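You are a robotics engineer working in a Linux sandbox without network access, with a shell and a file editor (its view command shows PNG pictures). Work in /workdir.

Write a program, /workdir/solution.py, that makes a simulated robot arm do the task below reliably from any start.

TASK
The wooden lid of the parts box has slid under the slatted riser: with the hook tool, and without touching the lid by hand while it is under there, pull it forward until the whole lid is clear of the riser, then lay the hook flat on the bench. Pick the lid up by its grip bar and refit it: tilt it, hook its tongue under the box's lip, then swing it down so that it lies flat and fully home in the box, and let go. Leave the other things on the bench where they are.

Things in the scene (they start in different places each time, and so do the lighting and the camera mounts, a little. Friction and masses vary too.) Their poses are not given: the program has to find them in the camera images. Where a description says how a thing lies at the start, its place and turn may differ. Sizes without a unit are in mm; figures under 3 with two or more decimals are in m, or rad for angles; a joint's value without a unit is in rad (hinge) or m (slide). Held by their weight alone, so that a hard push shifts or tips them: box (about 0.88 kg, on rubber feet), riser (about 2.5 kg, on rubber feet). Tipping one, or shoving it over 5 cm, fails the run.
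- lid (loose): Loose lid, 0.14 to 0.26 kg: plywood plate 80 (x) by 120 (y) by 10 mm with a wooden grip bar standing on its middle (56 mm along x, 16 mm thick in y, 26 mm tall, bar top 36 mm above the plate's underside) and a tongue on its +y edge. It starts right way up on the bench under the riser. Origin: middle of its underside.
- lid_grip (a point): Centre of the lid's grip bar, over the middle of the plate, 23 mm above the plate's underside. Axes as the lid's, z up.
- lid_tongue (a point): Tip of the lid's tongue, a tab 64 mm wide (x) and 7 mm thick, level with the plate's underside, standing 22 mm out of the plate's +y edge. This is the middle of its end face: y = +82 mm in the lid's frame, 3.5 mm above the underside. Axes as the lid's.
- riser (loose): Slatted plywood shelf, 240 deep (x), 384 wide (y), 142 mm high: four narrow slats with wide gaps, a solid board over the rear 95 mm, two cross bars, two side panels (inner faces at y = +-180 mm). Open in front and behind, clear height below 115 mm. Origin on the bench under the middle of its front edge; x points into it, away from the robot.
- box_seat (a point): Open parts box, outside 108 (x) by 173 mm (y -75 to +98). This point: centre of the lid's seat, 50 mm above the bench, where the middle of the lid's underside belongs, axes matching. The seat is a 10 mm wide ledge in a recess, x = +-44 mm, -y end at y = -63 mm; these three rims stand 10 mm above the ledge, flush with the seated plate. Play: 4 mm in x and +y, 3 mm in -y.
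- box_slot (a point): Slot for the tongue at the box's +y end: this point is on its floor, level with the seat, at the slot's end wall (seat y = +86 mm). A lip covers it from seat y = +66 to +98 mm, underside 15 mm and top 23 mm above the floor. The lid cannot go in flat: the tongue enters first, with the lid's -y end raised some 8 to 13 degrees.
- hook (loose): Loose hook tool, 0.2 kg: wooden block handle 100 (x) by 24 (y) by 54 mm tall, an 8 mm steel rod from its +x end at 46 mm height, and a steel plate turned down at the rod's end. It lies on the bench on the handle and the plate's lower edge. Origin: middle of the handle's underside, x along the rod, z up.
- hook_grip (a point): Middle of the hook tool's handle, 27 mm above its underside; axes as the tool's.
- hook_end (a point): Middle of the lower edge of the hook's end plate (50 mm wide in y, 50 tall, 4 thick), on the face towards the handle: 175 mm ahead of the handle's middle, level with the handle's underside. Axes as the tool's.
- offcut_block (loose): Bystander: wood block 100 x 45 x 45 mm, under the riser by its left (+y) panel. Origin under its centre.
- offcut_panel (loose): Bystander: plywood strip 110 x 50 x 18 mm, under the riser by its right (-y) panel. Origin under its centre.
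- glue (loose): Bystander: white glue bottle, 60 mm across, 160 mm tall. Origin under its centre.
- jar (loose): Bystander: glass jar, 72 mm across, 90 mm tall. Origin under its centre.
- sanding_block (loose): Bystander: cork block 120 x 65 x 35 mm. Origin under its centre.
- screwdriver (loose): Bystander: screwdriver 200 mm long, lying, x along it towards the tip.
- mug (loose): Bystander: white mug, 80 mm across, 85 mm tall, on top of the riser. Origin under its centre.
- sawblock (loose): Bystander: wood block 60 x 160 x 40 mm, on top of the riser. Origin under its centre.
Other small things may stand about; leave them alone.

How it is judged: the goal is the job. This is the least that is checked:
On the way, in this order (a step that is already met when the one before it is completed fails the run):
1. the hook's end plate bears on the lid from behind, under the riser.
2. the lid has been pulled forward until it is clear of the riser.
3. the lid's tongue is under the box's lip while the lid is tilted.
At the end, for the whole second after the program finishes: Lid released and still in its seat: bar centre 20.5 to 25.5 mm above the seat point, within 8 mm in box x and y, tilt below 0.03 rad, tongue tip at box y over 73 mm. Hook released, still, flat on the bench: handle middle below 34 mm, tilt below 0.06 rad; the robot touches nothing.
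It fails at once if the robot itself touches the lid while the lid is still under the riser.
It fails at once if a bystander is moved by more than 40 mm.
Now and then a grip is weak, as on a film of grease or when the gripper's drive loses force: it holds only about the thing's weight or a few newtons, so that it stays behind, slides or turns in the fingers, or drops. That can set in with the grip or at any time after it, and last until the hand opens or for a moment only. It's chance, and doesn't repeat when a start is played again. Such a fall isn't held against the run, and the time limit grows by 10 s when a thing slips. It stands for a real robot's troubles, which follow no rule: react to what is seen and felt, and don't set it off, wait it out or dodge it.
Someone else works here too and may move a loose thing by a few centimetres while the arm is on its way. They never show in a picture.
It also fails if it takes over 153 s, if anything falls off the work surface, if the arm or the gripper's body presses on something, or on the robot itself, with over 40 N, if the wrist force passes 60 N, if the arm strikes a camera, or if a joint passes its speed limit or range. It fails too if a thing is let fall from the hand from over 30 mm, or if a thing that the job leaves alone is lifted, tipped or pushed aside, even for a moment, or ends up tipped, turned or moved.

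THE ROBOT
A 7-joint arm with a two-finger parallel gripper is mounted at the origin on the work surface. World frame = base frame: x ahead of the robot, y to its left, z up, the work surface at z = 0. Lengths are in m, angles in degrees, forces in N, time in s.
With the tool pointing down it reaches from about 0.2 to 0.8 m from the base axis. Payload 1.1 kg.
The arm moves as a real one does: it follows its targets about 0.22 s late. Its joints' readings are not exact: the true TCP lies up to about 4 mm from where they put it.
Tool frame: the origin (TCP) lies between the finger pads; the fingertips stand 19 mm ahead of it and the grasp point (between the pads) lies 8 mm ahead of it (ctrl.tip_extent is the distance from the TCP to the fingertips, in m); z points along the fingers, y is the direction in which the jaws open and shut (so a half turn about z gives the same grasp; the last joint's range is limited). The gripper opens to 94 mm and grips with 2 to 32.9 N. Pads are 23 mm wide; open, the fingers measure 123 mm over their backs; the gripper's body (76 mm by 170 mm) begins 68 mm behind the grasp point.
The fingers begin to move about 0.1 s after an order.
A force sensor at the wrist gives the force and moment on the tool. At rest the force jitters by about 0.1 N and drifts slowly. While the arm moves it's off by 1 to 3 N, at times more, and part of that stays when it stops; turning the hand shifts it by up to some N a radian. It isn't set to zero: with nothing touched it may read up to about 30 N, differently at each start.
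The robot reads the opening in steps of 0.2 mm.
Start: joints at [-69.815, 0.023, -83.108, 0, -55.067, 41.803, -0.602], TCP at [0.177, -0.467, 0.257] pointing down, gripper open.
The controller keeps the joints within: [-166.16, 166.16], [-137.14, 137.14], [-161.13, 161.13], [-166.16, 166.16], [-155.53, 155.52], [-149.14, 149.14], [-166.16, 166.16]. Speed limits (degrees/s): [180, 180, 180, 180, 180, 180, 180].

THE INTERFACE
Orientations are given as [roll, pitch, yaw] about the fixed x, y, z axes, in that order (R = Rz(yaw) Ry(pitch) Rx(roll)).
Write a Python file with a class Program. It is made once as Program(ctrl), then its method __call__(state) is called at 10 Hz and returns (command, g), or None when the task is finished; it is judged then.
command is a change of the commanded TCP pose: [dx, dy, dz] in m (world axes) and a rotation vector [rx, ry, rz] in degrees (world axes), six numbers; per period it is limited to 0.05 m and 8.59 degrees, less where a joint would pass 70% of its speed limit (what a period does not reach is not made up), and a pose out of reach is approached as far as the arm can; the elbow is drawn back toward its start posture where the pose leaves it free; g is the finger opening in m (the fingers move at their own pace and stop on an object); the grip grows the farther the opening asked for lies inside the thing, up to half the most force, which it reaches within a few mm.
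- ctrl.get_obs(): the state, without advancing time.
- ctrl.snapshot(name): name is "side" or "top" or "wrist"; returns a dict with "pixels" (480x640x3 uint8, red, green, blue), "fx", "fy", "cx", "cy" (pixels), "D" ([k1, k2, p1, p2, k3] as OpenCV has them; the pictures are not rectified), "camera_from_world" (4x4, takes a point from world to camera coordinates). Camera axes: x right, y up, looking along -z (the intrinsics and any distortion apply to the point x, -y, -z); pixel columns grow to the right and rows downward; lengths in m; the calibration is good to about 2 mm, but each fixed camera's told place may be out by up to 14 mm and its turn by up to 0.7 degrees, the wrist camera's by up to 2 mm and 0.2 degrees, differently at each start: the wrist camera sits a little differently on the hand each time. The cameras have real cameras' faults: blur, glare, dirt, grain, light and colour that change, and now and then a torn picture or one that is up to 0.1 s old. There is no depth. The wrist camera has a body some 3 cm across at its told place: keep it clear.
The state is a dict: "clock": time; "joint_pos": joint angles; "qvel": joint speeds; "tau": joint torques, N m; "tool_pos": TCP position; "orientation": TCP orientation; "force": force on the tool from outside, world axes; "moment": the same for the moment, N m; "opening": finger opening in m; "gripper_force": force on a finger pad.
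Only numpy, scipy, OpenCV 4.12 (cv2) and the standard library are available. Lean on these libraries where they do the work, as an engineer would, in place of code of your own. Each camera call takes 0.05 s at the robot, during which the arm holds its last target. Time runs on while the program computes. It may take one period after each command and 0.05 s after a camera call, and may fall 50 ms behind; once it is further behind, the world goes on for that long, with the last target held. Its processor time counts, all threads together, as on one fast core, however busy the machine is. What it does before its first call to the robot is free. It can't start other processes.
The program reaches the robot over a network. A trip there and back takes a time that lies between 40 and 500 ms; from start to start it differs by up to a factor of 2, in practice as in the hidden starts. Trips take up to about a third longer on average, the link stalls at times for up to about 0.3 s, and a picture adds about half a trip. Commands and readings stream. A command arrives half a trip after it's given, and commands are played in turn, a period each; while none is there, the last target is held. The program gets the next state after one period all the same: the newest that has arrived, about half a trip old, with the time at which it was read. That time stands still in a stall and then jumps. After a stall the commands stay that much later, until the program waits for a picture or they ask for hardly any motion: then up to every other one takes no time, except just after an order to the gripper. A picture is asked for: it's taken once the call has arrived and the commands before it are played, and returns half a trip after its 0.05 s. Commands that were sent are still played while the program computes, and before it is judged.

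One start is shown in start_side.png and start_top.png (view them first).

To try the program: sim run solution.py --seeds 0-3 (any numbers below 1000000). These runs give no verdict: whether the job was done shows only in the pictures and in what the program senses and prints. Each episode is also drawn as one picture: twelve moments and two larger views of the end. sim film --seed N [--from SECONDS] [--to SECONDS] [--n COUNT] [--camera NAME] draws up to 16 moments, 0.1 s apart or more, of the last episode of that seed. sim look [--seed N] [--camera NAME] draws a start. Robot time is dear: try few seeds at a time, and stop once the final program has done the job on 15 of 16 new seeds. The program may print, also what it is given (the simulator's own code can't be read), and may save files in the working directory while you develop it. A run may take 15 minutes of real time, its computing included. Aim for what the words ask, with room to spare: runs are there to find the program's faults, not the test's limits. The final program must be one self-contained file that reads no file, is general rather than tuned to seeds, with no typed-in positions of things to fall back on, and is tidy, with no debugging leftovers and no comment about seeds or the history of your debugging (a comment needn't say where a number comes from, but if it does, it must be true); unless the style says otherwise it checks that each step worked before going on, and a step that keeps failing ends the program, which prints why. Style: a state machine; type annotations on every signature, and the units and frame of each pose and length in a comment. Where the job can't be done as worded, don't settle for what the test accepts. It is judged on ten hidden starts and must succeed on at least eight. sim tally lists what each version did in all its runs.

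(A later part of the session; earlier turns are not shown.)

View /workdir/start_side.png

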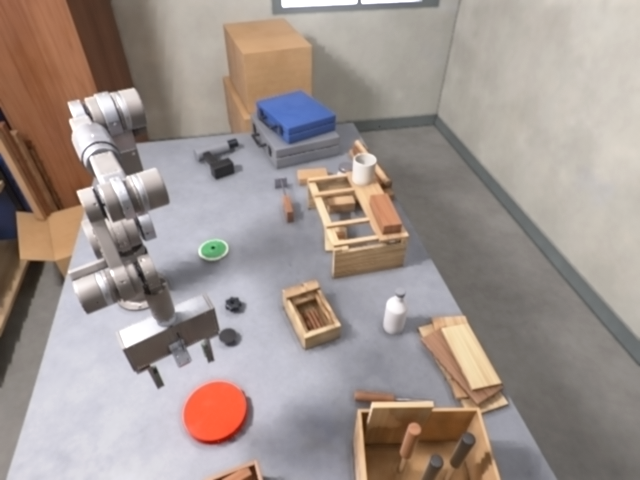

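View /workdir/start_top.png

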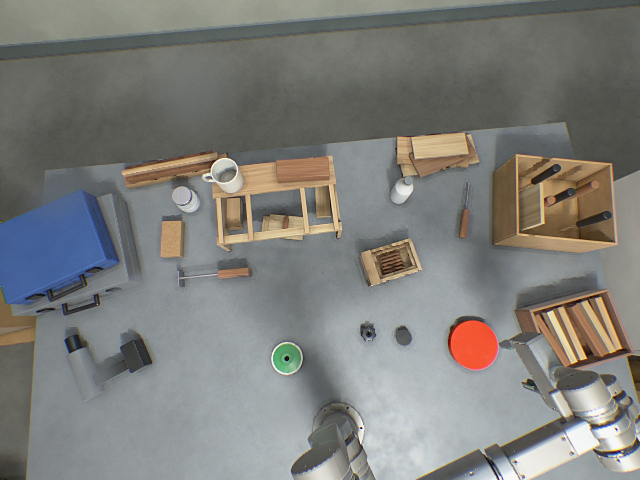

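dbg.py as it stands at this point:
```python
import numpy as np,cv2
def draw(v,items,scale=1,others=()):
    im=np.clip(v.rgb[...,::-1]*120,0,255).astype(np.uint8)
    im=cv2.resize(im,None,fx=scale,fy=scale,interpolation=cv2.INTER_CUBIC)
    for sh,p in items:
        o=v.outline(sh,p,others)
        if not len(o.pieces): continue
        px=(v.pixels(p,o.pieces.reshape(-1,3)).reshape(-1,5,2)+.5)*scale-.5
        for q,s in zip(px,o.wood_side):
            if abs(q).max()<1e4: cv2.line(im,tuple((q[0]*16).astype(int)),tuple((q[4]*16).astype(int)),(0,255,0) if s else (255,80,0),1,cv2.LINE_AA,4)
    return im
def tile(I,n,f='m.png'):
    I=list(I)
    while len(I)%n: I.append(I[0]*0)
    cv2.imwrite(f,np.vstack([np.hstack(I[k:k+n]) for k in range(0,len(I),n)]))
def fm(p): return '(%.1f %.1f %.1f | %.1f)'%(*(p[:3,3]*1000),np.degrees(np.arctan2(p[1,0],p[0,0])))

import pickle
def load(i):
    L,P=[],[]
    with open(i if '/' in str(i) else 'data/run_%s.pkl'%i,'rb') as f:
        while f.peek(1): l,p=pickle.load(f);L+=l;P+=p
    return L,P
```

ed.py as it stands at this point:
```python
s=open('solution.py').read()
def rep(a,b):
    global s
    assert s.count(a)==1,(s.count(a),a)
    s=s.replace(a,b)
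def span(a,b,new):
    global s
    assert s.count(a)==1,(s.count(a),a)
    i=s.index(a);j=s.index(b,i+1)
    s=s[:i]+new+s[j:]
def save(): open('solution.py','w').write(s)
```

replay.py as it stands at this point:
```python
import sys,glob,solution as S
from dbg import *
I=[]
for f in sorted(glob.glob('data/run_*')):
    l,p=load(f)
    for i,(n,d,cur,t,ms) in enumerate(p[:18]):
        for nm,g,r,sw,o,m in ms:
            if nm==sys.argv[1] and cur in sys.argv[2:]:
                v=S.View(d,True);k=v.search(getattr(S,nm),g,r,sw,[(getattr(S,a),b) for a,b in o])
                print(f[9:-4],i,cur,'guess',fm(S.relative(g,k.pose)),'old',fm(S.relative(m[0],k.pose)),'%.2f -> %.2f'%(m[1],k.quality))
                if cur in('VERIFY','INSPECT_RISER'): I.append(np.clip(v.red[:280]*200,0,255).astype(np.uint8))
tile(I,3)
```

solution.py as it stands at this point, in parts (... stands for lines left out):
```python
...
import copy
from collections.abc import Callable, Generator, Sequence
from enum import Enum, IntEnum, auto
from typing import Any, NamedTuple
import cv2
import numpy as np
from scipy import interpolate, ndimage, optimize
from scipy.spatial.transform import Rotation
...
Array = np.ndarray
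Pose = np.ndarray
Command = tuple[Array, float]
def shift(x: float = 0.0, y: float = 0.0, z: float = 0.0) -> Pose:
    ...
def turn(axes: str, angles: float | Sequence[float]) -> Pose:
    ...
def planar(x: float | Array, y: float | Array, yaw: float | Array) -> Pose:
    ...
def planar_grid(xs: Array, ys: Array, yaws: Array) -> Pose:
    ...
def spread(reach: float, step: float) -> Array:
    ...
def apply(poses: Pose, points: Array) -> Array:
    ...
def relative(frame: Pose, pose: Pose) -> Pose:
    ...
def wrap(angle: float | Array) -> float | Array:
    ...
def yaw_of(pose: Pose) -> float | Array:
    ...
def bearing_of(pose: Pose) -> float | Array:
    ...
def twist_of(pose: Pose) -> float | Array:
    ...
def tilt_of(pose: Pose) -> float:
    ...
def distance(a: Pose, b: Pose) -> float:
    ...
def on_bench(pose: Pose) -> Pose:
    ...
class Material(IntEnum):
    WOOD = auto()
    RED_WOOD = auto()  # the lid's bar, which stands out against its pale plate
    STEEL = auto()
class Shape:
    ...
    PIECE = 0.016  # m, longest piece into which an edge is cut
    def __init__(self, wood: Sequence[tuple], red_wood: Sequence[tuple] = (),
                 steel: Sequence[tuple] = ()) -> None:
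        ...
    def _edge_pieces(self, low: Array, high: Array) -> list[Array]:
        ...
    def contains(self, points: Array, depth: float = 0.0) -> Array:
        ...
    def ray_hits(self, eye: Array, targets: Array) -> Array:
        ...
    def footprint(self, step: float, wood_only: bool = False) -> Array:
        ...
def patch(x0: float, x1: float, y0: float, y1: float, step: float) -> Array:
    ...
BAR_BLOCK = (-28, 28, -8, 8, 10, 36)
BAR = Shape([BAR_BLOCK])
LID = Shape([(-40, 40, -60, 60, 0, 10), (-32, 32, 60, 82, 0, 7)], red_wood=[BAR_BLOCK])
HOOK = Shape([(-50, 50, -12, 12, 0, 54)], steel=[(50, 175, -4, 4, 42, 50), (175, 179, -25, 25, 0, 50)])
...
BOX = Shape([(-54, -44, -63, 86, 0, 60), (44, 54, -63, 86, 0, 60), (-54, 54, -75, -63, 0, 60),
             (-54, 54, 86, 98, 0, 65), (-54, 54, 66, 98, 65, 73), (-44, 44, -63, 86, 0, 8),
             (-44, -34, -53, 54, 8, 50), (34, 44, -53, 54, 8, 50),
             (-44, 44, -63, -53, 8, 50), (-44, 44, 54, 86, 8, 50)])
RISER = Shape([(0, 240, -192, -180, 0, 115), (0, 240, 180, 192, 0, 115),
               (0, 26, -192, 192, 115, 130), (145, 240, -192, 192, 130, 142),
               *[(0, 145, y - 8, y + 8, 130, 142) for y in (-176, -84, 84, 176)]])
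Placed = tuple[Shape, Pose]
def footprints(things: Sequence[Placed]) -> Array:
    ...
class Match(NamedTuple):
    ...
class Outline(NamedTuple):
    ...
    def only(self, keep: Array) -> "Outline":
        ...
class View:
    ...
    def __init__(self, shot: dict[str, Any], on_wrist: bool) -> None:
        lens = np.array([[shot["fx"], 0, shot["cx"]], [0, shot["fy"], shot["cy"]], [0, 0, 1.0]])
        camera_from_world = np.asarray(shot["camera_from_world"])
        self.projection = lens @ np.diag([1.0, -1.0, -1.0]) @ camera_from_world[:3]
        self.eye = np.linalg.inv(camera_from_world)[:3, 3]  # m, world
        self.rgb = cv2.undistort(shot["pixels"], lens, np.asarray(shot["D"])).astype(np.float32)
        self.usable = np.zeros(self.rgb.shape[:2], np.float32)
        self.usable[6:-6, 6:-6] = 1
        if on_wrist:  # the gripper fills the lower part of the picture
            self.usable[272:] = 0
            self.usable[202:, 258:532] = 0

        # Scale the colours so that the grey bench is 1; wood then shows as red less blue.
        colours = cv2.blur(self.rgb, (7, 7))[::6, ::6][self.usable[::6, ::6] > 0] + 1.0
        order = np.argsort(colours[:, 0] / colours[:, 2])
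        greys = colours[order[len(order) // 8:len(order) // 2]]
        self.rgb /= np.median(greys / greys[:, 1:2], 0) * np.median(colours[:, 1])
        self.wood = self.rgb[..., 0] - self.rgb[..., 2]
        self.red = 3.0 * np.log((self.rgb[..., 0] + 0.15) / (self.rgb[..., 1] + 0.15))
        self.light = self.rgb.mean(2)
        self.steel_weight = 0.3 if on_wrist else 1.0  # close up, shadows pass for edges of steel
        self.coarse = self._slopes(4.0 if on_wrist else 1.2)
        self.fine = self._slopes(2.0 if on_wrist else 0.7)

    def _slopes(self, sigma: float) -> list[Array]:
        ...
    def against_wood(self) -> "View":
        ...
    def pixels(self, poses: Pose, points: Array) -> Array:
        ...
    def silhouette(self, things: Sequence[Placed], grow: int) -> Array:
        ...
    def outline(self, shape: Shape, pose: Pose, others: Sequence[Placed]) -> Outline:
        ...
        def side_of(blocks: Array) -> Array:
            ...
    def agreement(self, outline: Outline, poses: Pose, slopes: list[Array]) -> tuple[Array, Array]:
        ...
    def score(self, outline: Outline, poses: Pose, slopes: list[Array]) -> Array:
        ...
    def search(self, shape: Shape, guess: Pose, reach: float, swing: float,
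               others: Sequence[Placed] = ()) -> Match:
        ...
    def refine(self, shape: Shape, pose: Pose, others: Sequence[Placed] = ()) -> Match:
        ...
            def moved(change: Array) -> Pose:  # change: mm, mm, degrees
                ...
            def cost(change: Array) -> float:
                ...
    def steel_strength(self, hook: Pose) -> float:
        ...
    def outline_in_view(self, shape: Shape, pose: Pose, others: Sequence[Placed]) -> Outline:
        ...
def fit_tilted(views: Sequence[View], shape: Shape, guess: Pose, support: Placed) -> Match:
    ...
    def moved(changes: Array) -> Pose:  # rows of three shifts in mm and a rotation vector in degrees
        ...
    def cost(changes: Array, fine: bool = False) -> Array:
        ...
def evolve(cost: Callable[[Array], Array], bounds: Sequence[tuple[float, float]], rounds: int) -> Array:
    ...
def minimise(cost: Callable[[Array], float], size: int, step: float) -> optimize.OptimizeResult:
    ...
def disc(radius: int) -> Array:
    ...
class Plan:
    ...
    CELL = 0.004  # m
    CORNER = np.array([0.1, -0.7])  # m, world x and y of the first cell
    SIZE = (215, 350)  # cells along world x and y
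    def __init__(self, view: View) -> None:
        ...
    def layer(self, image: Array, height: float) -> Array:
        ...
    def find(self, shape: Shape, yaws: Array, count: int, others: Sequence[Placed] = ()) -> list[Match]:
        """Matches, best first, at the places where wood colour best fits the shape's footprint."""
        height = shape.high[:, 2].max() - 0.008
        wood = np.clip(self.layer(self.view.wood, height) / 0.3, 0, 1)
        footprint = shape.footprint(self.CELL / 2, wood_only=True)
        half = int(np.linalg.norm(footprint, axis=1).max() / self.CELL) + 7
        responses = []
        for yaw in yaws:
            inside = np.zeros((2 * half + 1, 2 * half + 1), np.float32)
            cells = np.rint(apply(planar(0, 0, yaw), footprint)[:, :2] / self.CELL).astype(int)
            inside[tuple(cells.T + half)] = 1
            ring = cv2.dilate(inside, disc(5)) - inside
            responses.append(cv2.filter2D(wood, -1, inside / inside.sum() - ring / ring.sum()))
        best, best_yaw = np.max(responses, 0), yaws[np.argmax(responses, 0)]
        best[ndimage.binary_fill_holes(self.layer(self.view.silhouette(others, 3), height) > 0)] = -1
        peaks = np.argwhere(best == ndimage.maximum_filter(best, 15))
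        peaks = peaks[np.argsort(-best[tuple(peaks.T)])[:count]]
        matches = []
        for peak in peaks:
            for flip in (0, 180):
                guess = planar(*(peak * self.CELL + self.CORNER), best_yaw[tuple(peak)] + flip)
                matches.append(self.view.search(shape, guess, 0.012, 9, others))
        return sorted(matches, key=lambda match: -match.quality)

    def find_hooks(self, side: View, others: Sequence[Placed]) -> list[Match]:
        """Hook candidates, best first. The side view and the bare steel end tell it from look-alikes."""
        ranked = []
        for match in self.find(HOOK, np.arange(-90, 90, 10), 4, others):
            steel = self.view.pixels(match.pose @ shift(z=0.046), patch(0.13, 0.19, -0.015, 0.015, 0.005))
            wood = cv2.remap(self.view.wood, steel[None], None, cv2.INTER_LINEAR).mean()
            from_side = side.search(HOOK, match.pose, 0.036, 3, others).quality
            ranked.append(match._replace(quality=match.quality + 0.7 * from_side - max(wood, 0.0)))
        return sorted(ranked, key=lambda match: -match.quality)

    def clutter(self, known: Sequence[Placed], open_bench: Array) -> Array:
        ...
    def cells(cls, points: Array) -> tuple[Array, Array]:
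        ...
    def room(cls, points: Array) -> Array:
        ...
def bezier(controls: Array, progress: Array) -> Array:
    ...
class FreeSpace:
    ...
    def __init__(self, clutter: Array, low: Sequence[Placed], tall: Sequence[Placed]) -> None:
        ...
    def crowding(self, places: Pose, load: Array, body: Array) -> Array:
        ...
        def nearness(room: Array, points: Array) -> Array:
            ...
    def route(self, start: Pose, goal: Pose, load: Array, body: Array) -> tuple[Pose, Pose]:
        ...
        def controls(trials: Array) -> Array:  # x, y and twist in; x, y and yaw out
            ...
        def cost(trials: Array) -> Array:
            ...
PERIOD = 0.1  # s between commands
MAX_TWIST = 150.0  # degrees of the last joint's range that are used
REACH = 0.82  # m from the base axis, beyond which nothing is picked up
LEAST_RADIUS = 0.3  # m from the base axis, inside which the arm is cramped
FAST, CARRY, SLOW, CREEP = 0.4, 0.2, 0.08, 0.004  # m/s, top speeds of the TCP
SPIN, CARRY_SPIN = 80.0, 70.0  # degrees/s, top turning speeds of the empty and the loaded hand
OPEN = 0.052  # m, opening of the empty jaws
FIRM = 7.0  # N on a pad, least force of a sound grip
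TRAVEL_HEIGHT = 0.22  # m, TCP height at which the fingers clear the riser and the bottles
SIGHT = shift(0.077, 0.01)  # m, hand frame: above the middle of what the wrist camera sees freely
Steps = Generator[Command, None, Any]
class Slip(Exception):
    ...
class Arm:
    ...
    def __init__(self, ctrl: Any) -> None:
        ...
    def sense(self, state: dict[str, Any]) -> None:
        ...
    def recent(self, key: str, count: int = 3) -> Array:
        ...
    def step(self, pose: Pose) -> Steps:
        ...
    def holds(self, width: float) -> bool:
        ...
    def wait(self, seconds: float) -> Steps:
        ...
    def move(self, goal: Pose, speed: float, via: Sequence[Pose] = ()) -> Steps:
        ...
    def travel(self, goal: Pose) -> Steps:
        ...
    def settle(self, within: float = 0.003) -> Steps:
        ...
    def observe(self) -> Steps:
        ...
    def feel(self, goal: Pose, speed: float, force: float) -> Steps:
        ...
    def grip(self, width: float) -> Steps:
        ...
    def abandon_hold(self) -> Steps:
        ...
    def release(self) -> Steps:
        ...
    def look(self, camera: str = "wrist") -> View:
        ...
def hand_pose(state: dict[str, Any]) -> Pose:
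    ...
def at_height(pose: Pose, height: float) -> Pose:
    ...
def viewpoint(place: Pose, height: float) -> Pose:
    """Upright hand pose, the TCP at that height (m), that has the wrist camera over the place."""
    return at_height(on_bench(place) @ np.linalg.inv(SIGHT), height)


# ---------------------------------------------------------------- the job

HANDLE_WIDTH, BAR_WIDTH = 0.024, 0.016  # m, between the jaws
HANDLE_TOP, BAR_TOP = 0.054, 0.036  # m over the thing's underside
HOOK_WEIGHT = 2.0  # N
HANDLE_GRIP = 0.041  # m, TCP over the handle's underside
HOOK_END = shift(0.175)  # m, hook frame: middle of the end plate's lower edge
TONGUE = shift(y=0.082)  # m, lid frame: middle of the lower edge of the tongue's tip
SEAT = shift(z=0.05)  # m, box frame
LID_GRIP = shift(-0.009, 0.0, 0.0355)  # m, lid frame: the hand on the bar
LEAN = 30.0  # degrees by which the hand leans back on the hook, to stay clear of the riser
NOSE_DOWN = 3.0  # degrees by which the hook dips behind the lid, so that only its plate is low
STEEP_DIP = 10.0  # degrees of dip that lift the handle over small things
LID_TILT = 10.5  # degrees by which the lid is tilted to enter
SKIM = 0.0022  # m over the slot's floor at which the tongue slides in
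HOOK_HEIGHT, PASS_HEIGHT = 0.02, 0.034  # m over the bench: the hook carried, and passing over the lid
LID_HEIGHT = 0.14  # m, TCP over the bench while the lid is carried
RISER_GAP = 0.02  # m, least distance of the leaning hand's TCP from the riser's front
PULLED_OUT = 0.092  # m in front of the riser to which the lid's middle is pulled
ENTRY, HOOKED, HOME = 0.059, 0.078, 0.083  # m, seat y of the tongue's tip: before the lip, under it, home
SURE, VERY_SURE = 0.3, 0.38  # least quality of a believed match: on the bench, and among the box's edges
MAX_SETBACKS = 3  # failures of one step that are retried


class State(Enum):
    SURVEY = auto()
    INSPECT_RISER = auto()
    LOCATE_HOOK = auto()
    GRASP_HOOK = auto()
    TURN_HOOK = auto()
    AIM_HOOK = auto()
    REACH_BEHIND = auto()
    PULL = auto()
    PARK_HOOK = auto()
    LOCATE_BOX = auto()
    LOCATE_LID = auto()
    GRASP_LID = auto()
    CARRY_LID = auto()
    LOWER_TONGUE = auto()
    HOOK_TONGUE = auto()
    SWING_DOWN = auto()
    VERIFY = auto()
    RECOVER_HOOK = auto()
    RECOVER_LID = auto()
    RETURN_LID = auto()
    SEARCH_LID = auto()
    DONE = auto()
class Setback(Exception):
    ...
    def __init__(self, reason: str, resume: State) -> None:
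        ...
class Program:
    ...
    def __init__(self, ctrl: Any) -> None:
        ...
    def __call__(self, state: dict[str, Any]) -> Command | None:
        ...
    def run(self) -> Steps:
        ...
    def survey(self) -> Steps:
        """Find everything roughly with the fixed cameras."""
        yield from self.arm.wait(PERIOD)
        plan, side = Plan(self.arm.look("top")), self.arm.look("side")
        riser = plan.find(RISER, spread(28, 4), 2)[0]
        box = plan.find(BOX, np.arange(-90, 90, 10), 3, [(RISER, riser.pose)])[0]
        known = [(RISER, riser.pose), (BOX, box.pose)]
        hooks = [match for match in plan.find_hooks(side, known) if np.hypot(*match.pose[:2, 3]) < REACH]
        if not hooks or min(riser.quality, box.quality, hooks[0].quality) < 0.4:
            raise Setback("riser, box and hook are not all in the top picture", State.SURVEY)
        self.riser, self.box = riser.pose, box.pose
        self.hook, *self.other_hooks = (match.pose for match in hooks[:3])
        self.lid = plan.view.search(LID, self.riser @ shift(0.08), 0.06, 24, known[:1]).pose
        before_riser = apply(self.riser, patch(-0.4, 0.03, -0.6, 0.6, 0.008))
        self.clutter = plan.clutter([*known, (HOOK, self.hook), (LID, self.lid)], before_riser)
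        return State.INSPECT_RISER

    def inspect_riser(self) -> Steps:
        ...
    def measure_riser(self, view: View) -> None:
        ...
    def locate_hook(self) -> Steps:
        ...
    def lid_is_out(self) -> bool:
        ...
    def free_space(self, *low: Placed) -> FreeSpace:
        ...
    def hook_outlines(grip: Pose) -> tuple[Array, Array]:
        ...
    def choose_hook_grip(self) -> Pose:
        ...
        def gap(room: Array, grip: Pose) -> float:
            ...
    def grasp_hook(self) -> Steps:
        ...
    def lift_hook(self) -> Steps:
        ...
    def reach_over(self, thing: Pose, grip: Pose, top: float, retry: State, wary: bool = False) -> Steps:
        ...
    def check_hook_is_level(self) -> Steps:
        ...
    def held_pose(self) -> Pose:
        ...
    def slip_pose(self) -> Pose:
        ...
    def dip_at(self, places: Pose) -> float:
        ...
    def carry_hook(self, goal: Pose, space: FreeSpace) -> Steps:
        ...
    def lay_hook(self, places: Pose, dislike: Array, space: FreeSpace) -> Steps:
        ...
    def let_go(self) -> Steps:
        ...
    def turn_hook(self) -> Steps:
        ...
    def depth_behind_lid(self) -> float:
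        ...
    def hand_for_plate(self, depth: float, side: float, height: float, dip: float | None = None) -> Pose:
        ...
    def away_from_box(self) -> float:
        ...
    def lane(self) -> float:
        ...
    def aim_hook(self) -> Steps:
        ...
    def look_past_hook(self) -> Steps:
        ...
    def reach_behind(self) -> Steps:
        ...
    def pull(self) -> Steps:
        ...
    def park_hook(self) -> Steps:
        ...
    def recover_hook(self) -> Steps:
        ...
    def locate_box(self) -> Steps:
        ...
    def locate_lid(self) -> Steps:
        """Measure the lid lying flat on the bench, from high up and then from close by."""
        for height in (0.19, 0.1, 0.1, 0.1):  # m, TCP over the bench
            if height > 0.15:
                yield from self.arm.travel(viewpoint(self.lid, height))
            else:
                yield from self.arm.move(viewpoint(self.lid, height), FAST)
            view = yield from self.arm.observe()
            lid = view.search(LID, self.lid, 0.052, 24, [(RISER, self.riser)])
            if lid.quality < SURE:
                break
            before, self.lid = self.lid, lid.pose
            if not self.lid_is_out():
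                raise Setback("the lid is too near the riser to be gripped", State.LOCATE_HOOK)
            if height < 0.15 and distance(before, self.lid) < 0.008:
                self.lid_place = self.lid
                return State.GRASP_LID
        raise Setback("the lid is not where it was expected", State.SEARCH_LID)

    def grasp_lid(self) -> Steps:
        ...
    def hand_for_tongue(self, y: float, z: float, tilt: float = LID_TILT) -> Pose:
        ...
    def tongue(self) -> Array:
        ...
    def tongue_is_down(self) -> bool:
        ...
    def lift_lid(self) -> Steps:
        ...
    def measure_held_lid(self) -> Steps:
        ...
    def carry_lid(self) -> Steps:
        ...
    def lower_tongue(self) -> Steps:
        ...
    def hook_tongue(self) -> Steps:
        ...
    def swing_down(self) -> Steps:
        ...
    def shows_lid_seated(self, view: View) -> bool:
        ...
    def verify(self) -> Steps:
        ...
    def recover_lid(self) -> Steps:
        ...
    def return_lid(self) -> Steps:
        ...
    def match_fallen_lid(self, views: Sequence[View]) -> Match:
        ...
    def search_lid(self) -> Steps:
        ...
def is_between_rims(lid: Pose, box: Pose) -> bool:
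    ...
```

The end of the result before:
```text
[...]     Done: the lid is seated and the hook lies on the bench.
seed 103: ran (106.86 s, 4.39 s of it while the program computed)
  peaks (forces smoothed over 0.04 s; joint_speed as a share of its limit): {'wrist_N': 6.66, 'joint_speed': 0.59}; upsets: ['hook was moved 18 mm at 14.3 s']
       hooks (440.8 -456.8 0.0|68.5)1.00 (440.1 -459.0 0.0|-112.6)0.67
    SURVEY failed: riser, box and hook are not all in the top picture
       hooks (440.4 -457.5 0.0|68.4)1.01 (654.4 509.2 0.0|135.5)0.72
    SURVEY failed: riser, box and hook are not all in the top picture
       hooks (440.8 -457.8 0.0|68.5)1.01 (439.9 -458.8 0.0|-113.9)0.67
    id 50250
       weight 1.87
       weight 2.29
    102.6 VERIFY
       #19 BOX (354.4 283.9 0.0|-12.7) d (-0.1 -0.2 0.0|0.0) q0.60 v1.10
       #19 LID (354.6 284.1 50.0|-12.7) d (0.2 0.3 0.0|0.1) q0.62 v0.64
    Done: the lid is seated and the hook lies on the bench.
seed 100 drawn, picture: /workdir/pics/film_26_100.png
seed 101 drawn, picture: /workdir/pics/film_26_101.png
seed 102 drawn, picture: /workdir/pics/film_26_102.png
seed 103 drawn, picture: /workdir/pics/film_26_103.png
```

```bash
cd /workdir; cat > t6.py <<'E'
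import glob
from solution import *
from dbg import *
I=[]
for f in sorted(glob.glob('data/run_*')):
    l,p=load(f)
    for x in p:
        if x[0]!='top':continue
        v=View(x[1],False);P=Plan(v);r=P.find(RISER,spread(28,4),2);b=P.find(BOX,np.arange(-90,90,10),3,[(RISER,r[0].pose)])
        print(f[9:-4],[round(float(m.quality),2) for m in r[:2]+b[:3]],fm(r[0].pose),fm(b[0].pose))
        if '50250' in f: I+=[x[1]['pixels'][...,::-1],draw(v,[(RISER,r[0].pose),(BOX,b[0].pose)]),cv2.cvtColor(np.clip(v.wood/.3*255,0,255).astype(np.uint8),8)]
tile(I[:3]+I[-3:],3)
E
python3 t6.py
```

View /workdir/m.png

```text
13956 [0.57, 0.13, 0.7, 0.61, 0.25] (594.2 28.7 0.0 | 1.0) (430.6 -333.4 0.0 | 11.1)
16170 [0.67, 0.19, 0.78, 0.65, 0.32] (609.7 -36.6 0.0 | 1.8) (436.1 -319.8 0.0 | 7.9)
33291 [0.61, 0.35, 0.72, 0.61, 0.33] (491.8 -85.3 0.0 | 0.2) (373.6 -390.2 0.0 | -5.8)
46959 [0.66, 0.23, 0.74, 0.66, 0.41] (578.7 54.1 0.0 | 1.7) (428.4 -275.6 0.0 | -6.0)
4918 [0.69, 0.38, 0.75, 0.6, 0.33] (595.6 -71.9 0.0 | -1.6) (361.7 -319.2 0.0 | -2.4)
50250 [0.21, 0.18, 0.43, 0.43, 0.37] (647.2 394.5 0.0 | 9.2) (370.4 313.9 0.0 | 169.6)
50250 [0.17, 0.13, 0.68, 0.49, 0.35] (345.0 -720.0 0.0 | -169.0) (354.7 308.8 0.0 | -12.1)
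50250 [0.71, 0.2, 0.78, 0.55, 0.45] (634.9 76.7 0.0 | 1.2) (356.2 308.4 0.0 | -12.3)
54526 [0.68, 0.2, 0.77, 0.63, 0.29] (595.9 14.0 0.0 | -0.4) (473.8 -316.9 0.0 | -9.9)
57514 [0.65, 0.38, 0.75, 0.58, 0.43] (596.3 -37.7 0.0 | -1.8) (483.7 -282.2 0.0 | -6.3)
57697 [0.45, 0.15, 0.62, 0.43, 0.36] (536.9 19.0 0.0 | -1.4) (408.9 239.0 0.0 | 8.2)
5825 [0.67, 0.21, 0.8, 0.73, 0.37] (586.3 -16.9 0.0 | -2.2) (448.7 -237.8 0.0 | 5.3)
60844 [0.68, 0.22, 0.78, 0.7, 0.35] (615.4 25.8 0.0 | 0.0) (507.7 336.0 0.0 | 7.3)
75901 [0.71, 0.21, 0.79, 0.7, 0.32] (606.5 -63.6 0.0 | 0.5) (430.0 210.6 0.0 | 9.8)
81442 [0.7, 0.38, 0.78, 0.69, 0.32] (534.6 -56.3 0.0 | 0.1) (375.9 281.0 0.0 | -11.7)
82988 [0.7, 0.41, 0.78, 0.68, 0.41] (643.1 -32.5 0.0 | 1.5) (407.7 -348.3 0.0 | -6.0)
84361 [0.69, 0.47, 0.75, 0.68, 0.41] (522.8 -11.6 0.0 | 0.4) (489.0 -334.4 0.0 | -12.7)
99520 [0.66, 0.22, 0.75, 0.67, 0.29] (607.4 10.8 0.0 | -0.2) (521.4 256.7 0.0 | -1.4)
```

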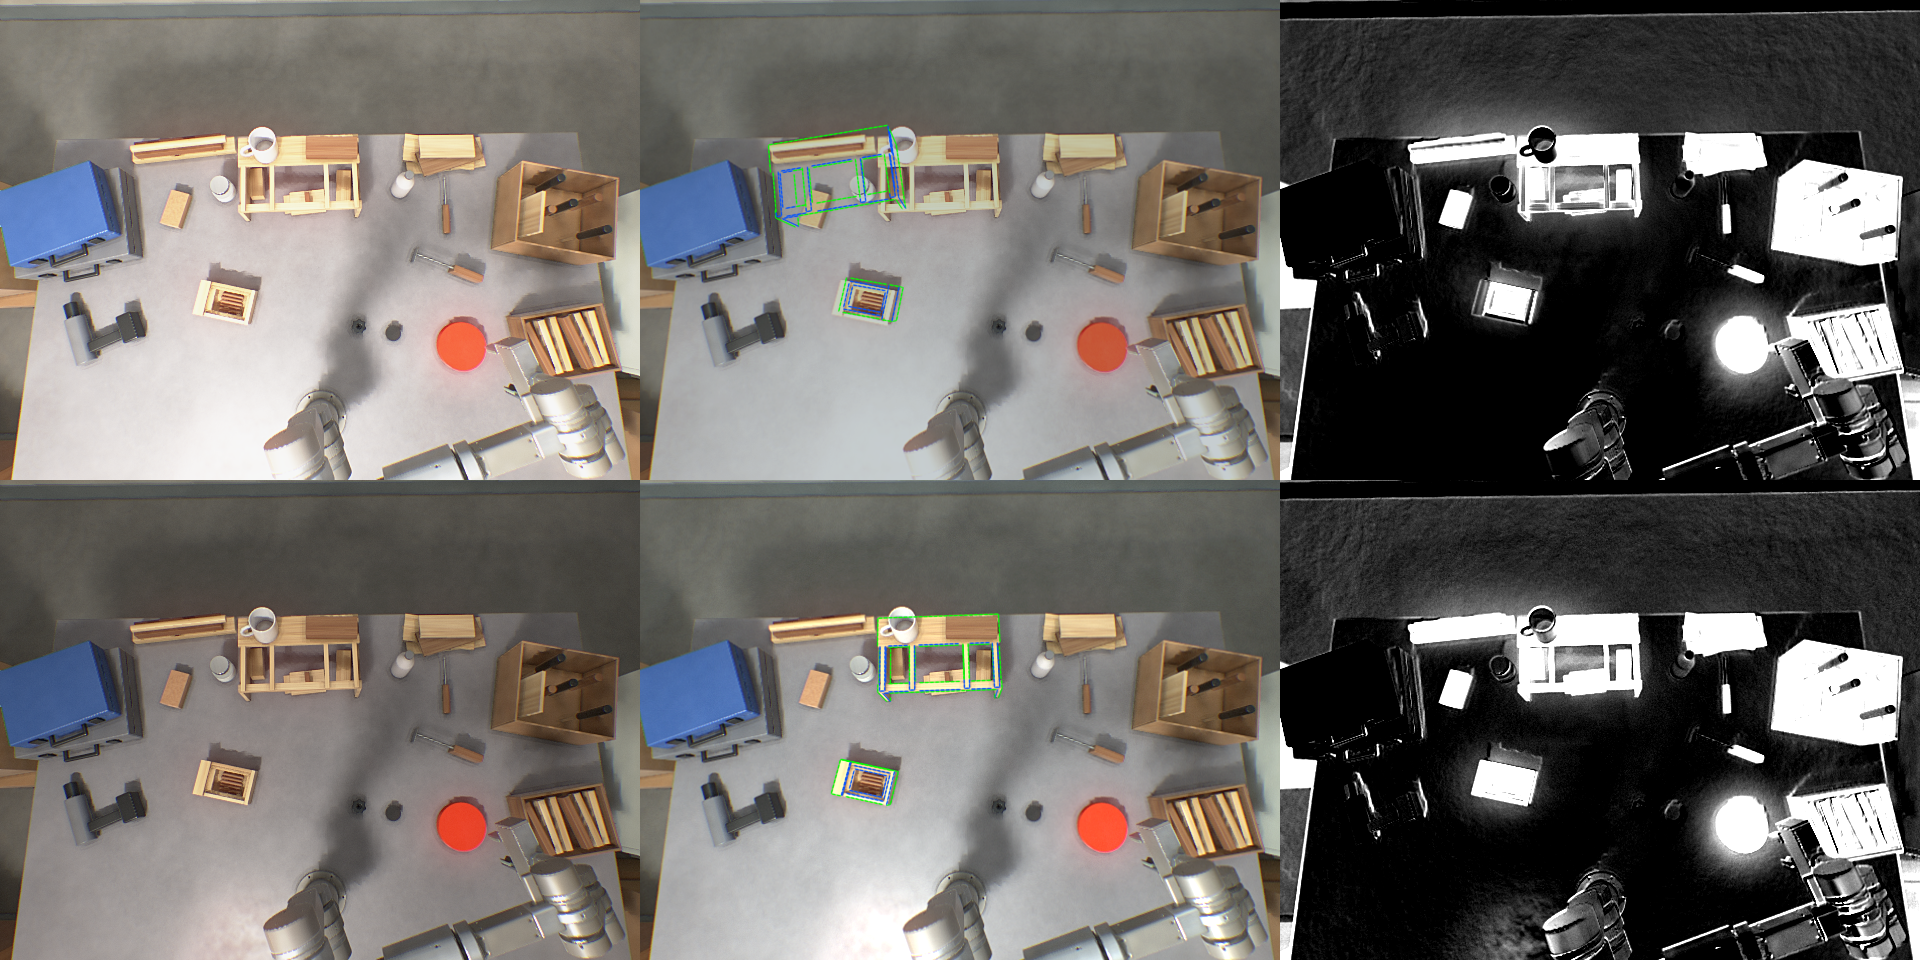

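```bash
cd /workdir; cp solution.py old.py; python3 - <<'E'
from ed import *
rep("        # Scale the colours so","        clipped = np.clip((self.rgb[..., 0] - 235) / 15, 0, 1)\n        yellow = (self.rgb[..., 0] - self.rgb[..., 2]) / 255\n\n        # Scale the colours so")
rep("        self.wood = self.rgb[..., 0] - self.rgb[..., 2]\n","        self.light = self.rgb.mean(2)\n        self.wood = self.rgb[..., 0] - self.rgb[..., 2]\n        # Overexposed wood keeps only a trace of yellow: give it its colour back.\n        trace = np.clip(np.minimum(yellow, self.wood / (self.light + 0.01)) / 0.07 - 0.4, 0, 1)\n        self.wood += clipped * trace * np.maximum(0.45 * self.light - self.wood, 0)\n")
rep("0.15))\n        self.light = self.rgb.mean(2)\n","0.15))\n")
rep("height) / 0.3, 0, 1)","height) / 0.55, 0, 1)")
rep("plan.find(RISER, spread(28, 4), 2)[0]","plan.find(RISER, spread(28, 4), 5)[0]")
rep("        box = plan.find(BOX, np.arange(-90, 90, 10), 3, [(RISER, riser.pose)])[0]\n","        # If the box's two ends look alike, take the way round that suits the wrist; locate_box checks it.\n        box = max(plan.find(BOX, np.arange(-90, 90, 10), 5, [(RISER, riser.pose)]),\n                  key=lambda match: match.quality + 0.05 * (abs(twist_of(match.pose)) < 90))\n")
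rep("np.arange(-90, 90, 10), 4, others)","np.arange(-90, 90, 10), 5, others)")
rep("wrist; locate_box checks it.","wrist.")
save()
E
cat > t7.py <<'E'
import glob,sys,importlib
S=importlib.import_module(sys.argv[1]);import solution
from dbg import *
def survey(top,side):
    class C:
        def get_obs(s): return dict(clock=0,tool_pos=np.zeros(3),orientation=np.zeros(3))
        def snapshot(s,n): return top if n=='top' else side
    P=S.Program(C())
    try: list(P.survey())
    except S.Setback: return None
    return P
out=[]
for f in sorted(glob.glob('data/run_*')):
    l,p=load(f);top=[x[1] for x in p if x[0]=='top'];side=[x[1] for x in p if x[0]=='side'][-1]
    P=survey(top[-1],side);r=[]
    hk=[m for x in p for m in x[4] if m[0]=='HOOK'][0][1];r.append('ref%d'%(S.distance(hk,P.hook)<.04))
    T=top[:-1]+[dict(top[-1],pixels=np.clip(top[-1]['pixels']*(lv/np.median(top[-1]['pixels'][230:380,150:480])),0,255).astype(np.uint8)) for lv in(185,215)]
    for t in T:
        Q=survey(t,side)
        r.append('retry' if Q is None else ''.join('.' if S.distance(getattr(P,k),getattr(Q,k))<.015 and abs(S.yaw_of(S.relative(getattr(P,k),getattr(Q,k))))<12 else k[0].upper() for k in('riser','box','hook')))
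    out.append(' '.join(r))
print(sys.argv[1],' | '.join(out))
E
export OMP_NUM_THREADS=1; python3 t7.py old & python3 t7.py solution & 
cat > t8.py <<'E'
import sys,glob,solution as S,old as O
from dbg import *
lo={}
for f in sorted(glob.glob('data/run_*')):
    l,p=load(f)
    for i,(n,d,cur,t,ms) in enumerate(p[:20]):
        if not ms: continue
        if (d['pixels'][:200,:,0]>240).mean()<.005: continue
        v=S.View(d,True);w=O.View(d,True)
        for nm,g,r,sw,o,m in ms:
            if cur in('SEARCH_LID','VERIFY','CARRY_LID') and nm=='LID':continue
            k=v.search(getattr(S,nm),g,r,sw,[(getattr(S,a),b) for a,b in o]);j=w.search(getattr(O,nm),g,r,sw,[(getattr(O,a),b) for a,b in o])
            if S.distance(k.pose,j.pose)>.0007 or abs(k.quality-j.quality)>.03: print(f[9:-4],i,cur,nm,fm(S.relative(j.pose,k.pose)),'%.2f -> %.2f'%(j.quality,k.quality))
E
python3 t8.py; wait
```

```text
81442 2 INSPECT_RISER RISER (-0.9 -1.2 0.0 | 0.0) 0.27 -> 0.46
81442 2 INSPECT_RISER LID (-1.2 0.0 0.0 | -0.6) 0.49 -> 0.56
81442 3 LOCATE_HOOK HOOK (-0.1 -0.4 0.0 | 0.2) 0.48 -> 0.52
81442 7 PULL LID (-1.1 0.6 0.0 | -0.2) 0.49 -> 0.56
81442 8 PARK_HOOK HOOK (-0.5 -0.0 0.0 | -0.3) 0.61 -> 0.64
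81442 9 LOCATE_BOX BOX (0.1 2.1 0.0 | -0.3) 0.45 -> 0.60
81442 10 LOCATE_LID LID (-0.4 0.2 0.0 | -0.2) 0.44 -> 0.60
81442 11 LOCATE_LID LID (-1.1 0.9 0.0 | -0.4) 0.41 -> 0.53
81442 12 GRASP_LID LID (-0.2 -1.7 0.0 | 0.6) 0.52 -> 0.54
81442 13 CARRY_LID BOX (-1.3 1.9 0.0 | -1.1) 0.50 -> 0.59
81442 14 VERIFY BOX (0.0 1.3 0.0 | -0.3) 0.48 -> 0.64
81442 15 VERIFY BOX (-0.0 1.2 0.0 | -0.2) 0.50 -> 0.63
81442 18 LOCATE_LID LID (-0.5 -0.4 0.0 | -0.3) 0.46 -> 0.60
81442 19 LOCATE_LID LID (-0.9 1.4 0.0 | -0.4) 0.40 -> 0.53
old ref1 ... retry | ref1 ... ... | ref1 ... ... | ref1 ... ... | ref1 ... ... | ref1 retry retry retry retry | ref1 ... ... | ref1 ... ... | ref1 ... ... | ref1 ... ... | ref1 ... ... | ref1 retry retry | ref1 ... ... | ref1 ... ... | ref1 ... ... | ref1 ... ...
solution ref1 ... ... | ref1 ... ... | ref1 ... ... | ref1 ... ... | ref1 ... ... | ref1 ... ... ... .B. | ref1 ... ... | ref1 ... ... | ref0 ..H ... | ref1 ... ... | ref1 ... ... | ref1 ... retry | ref1 ... ... | ref1 ... ... | ref1 ... ... | ref1 ... ...
```

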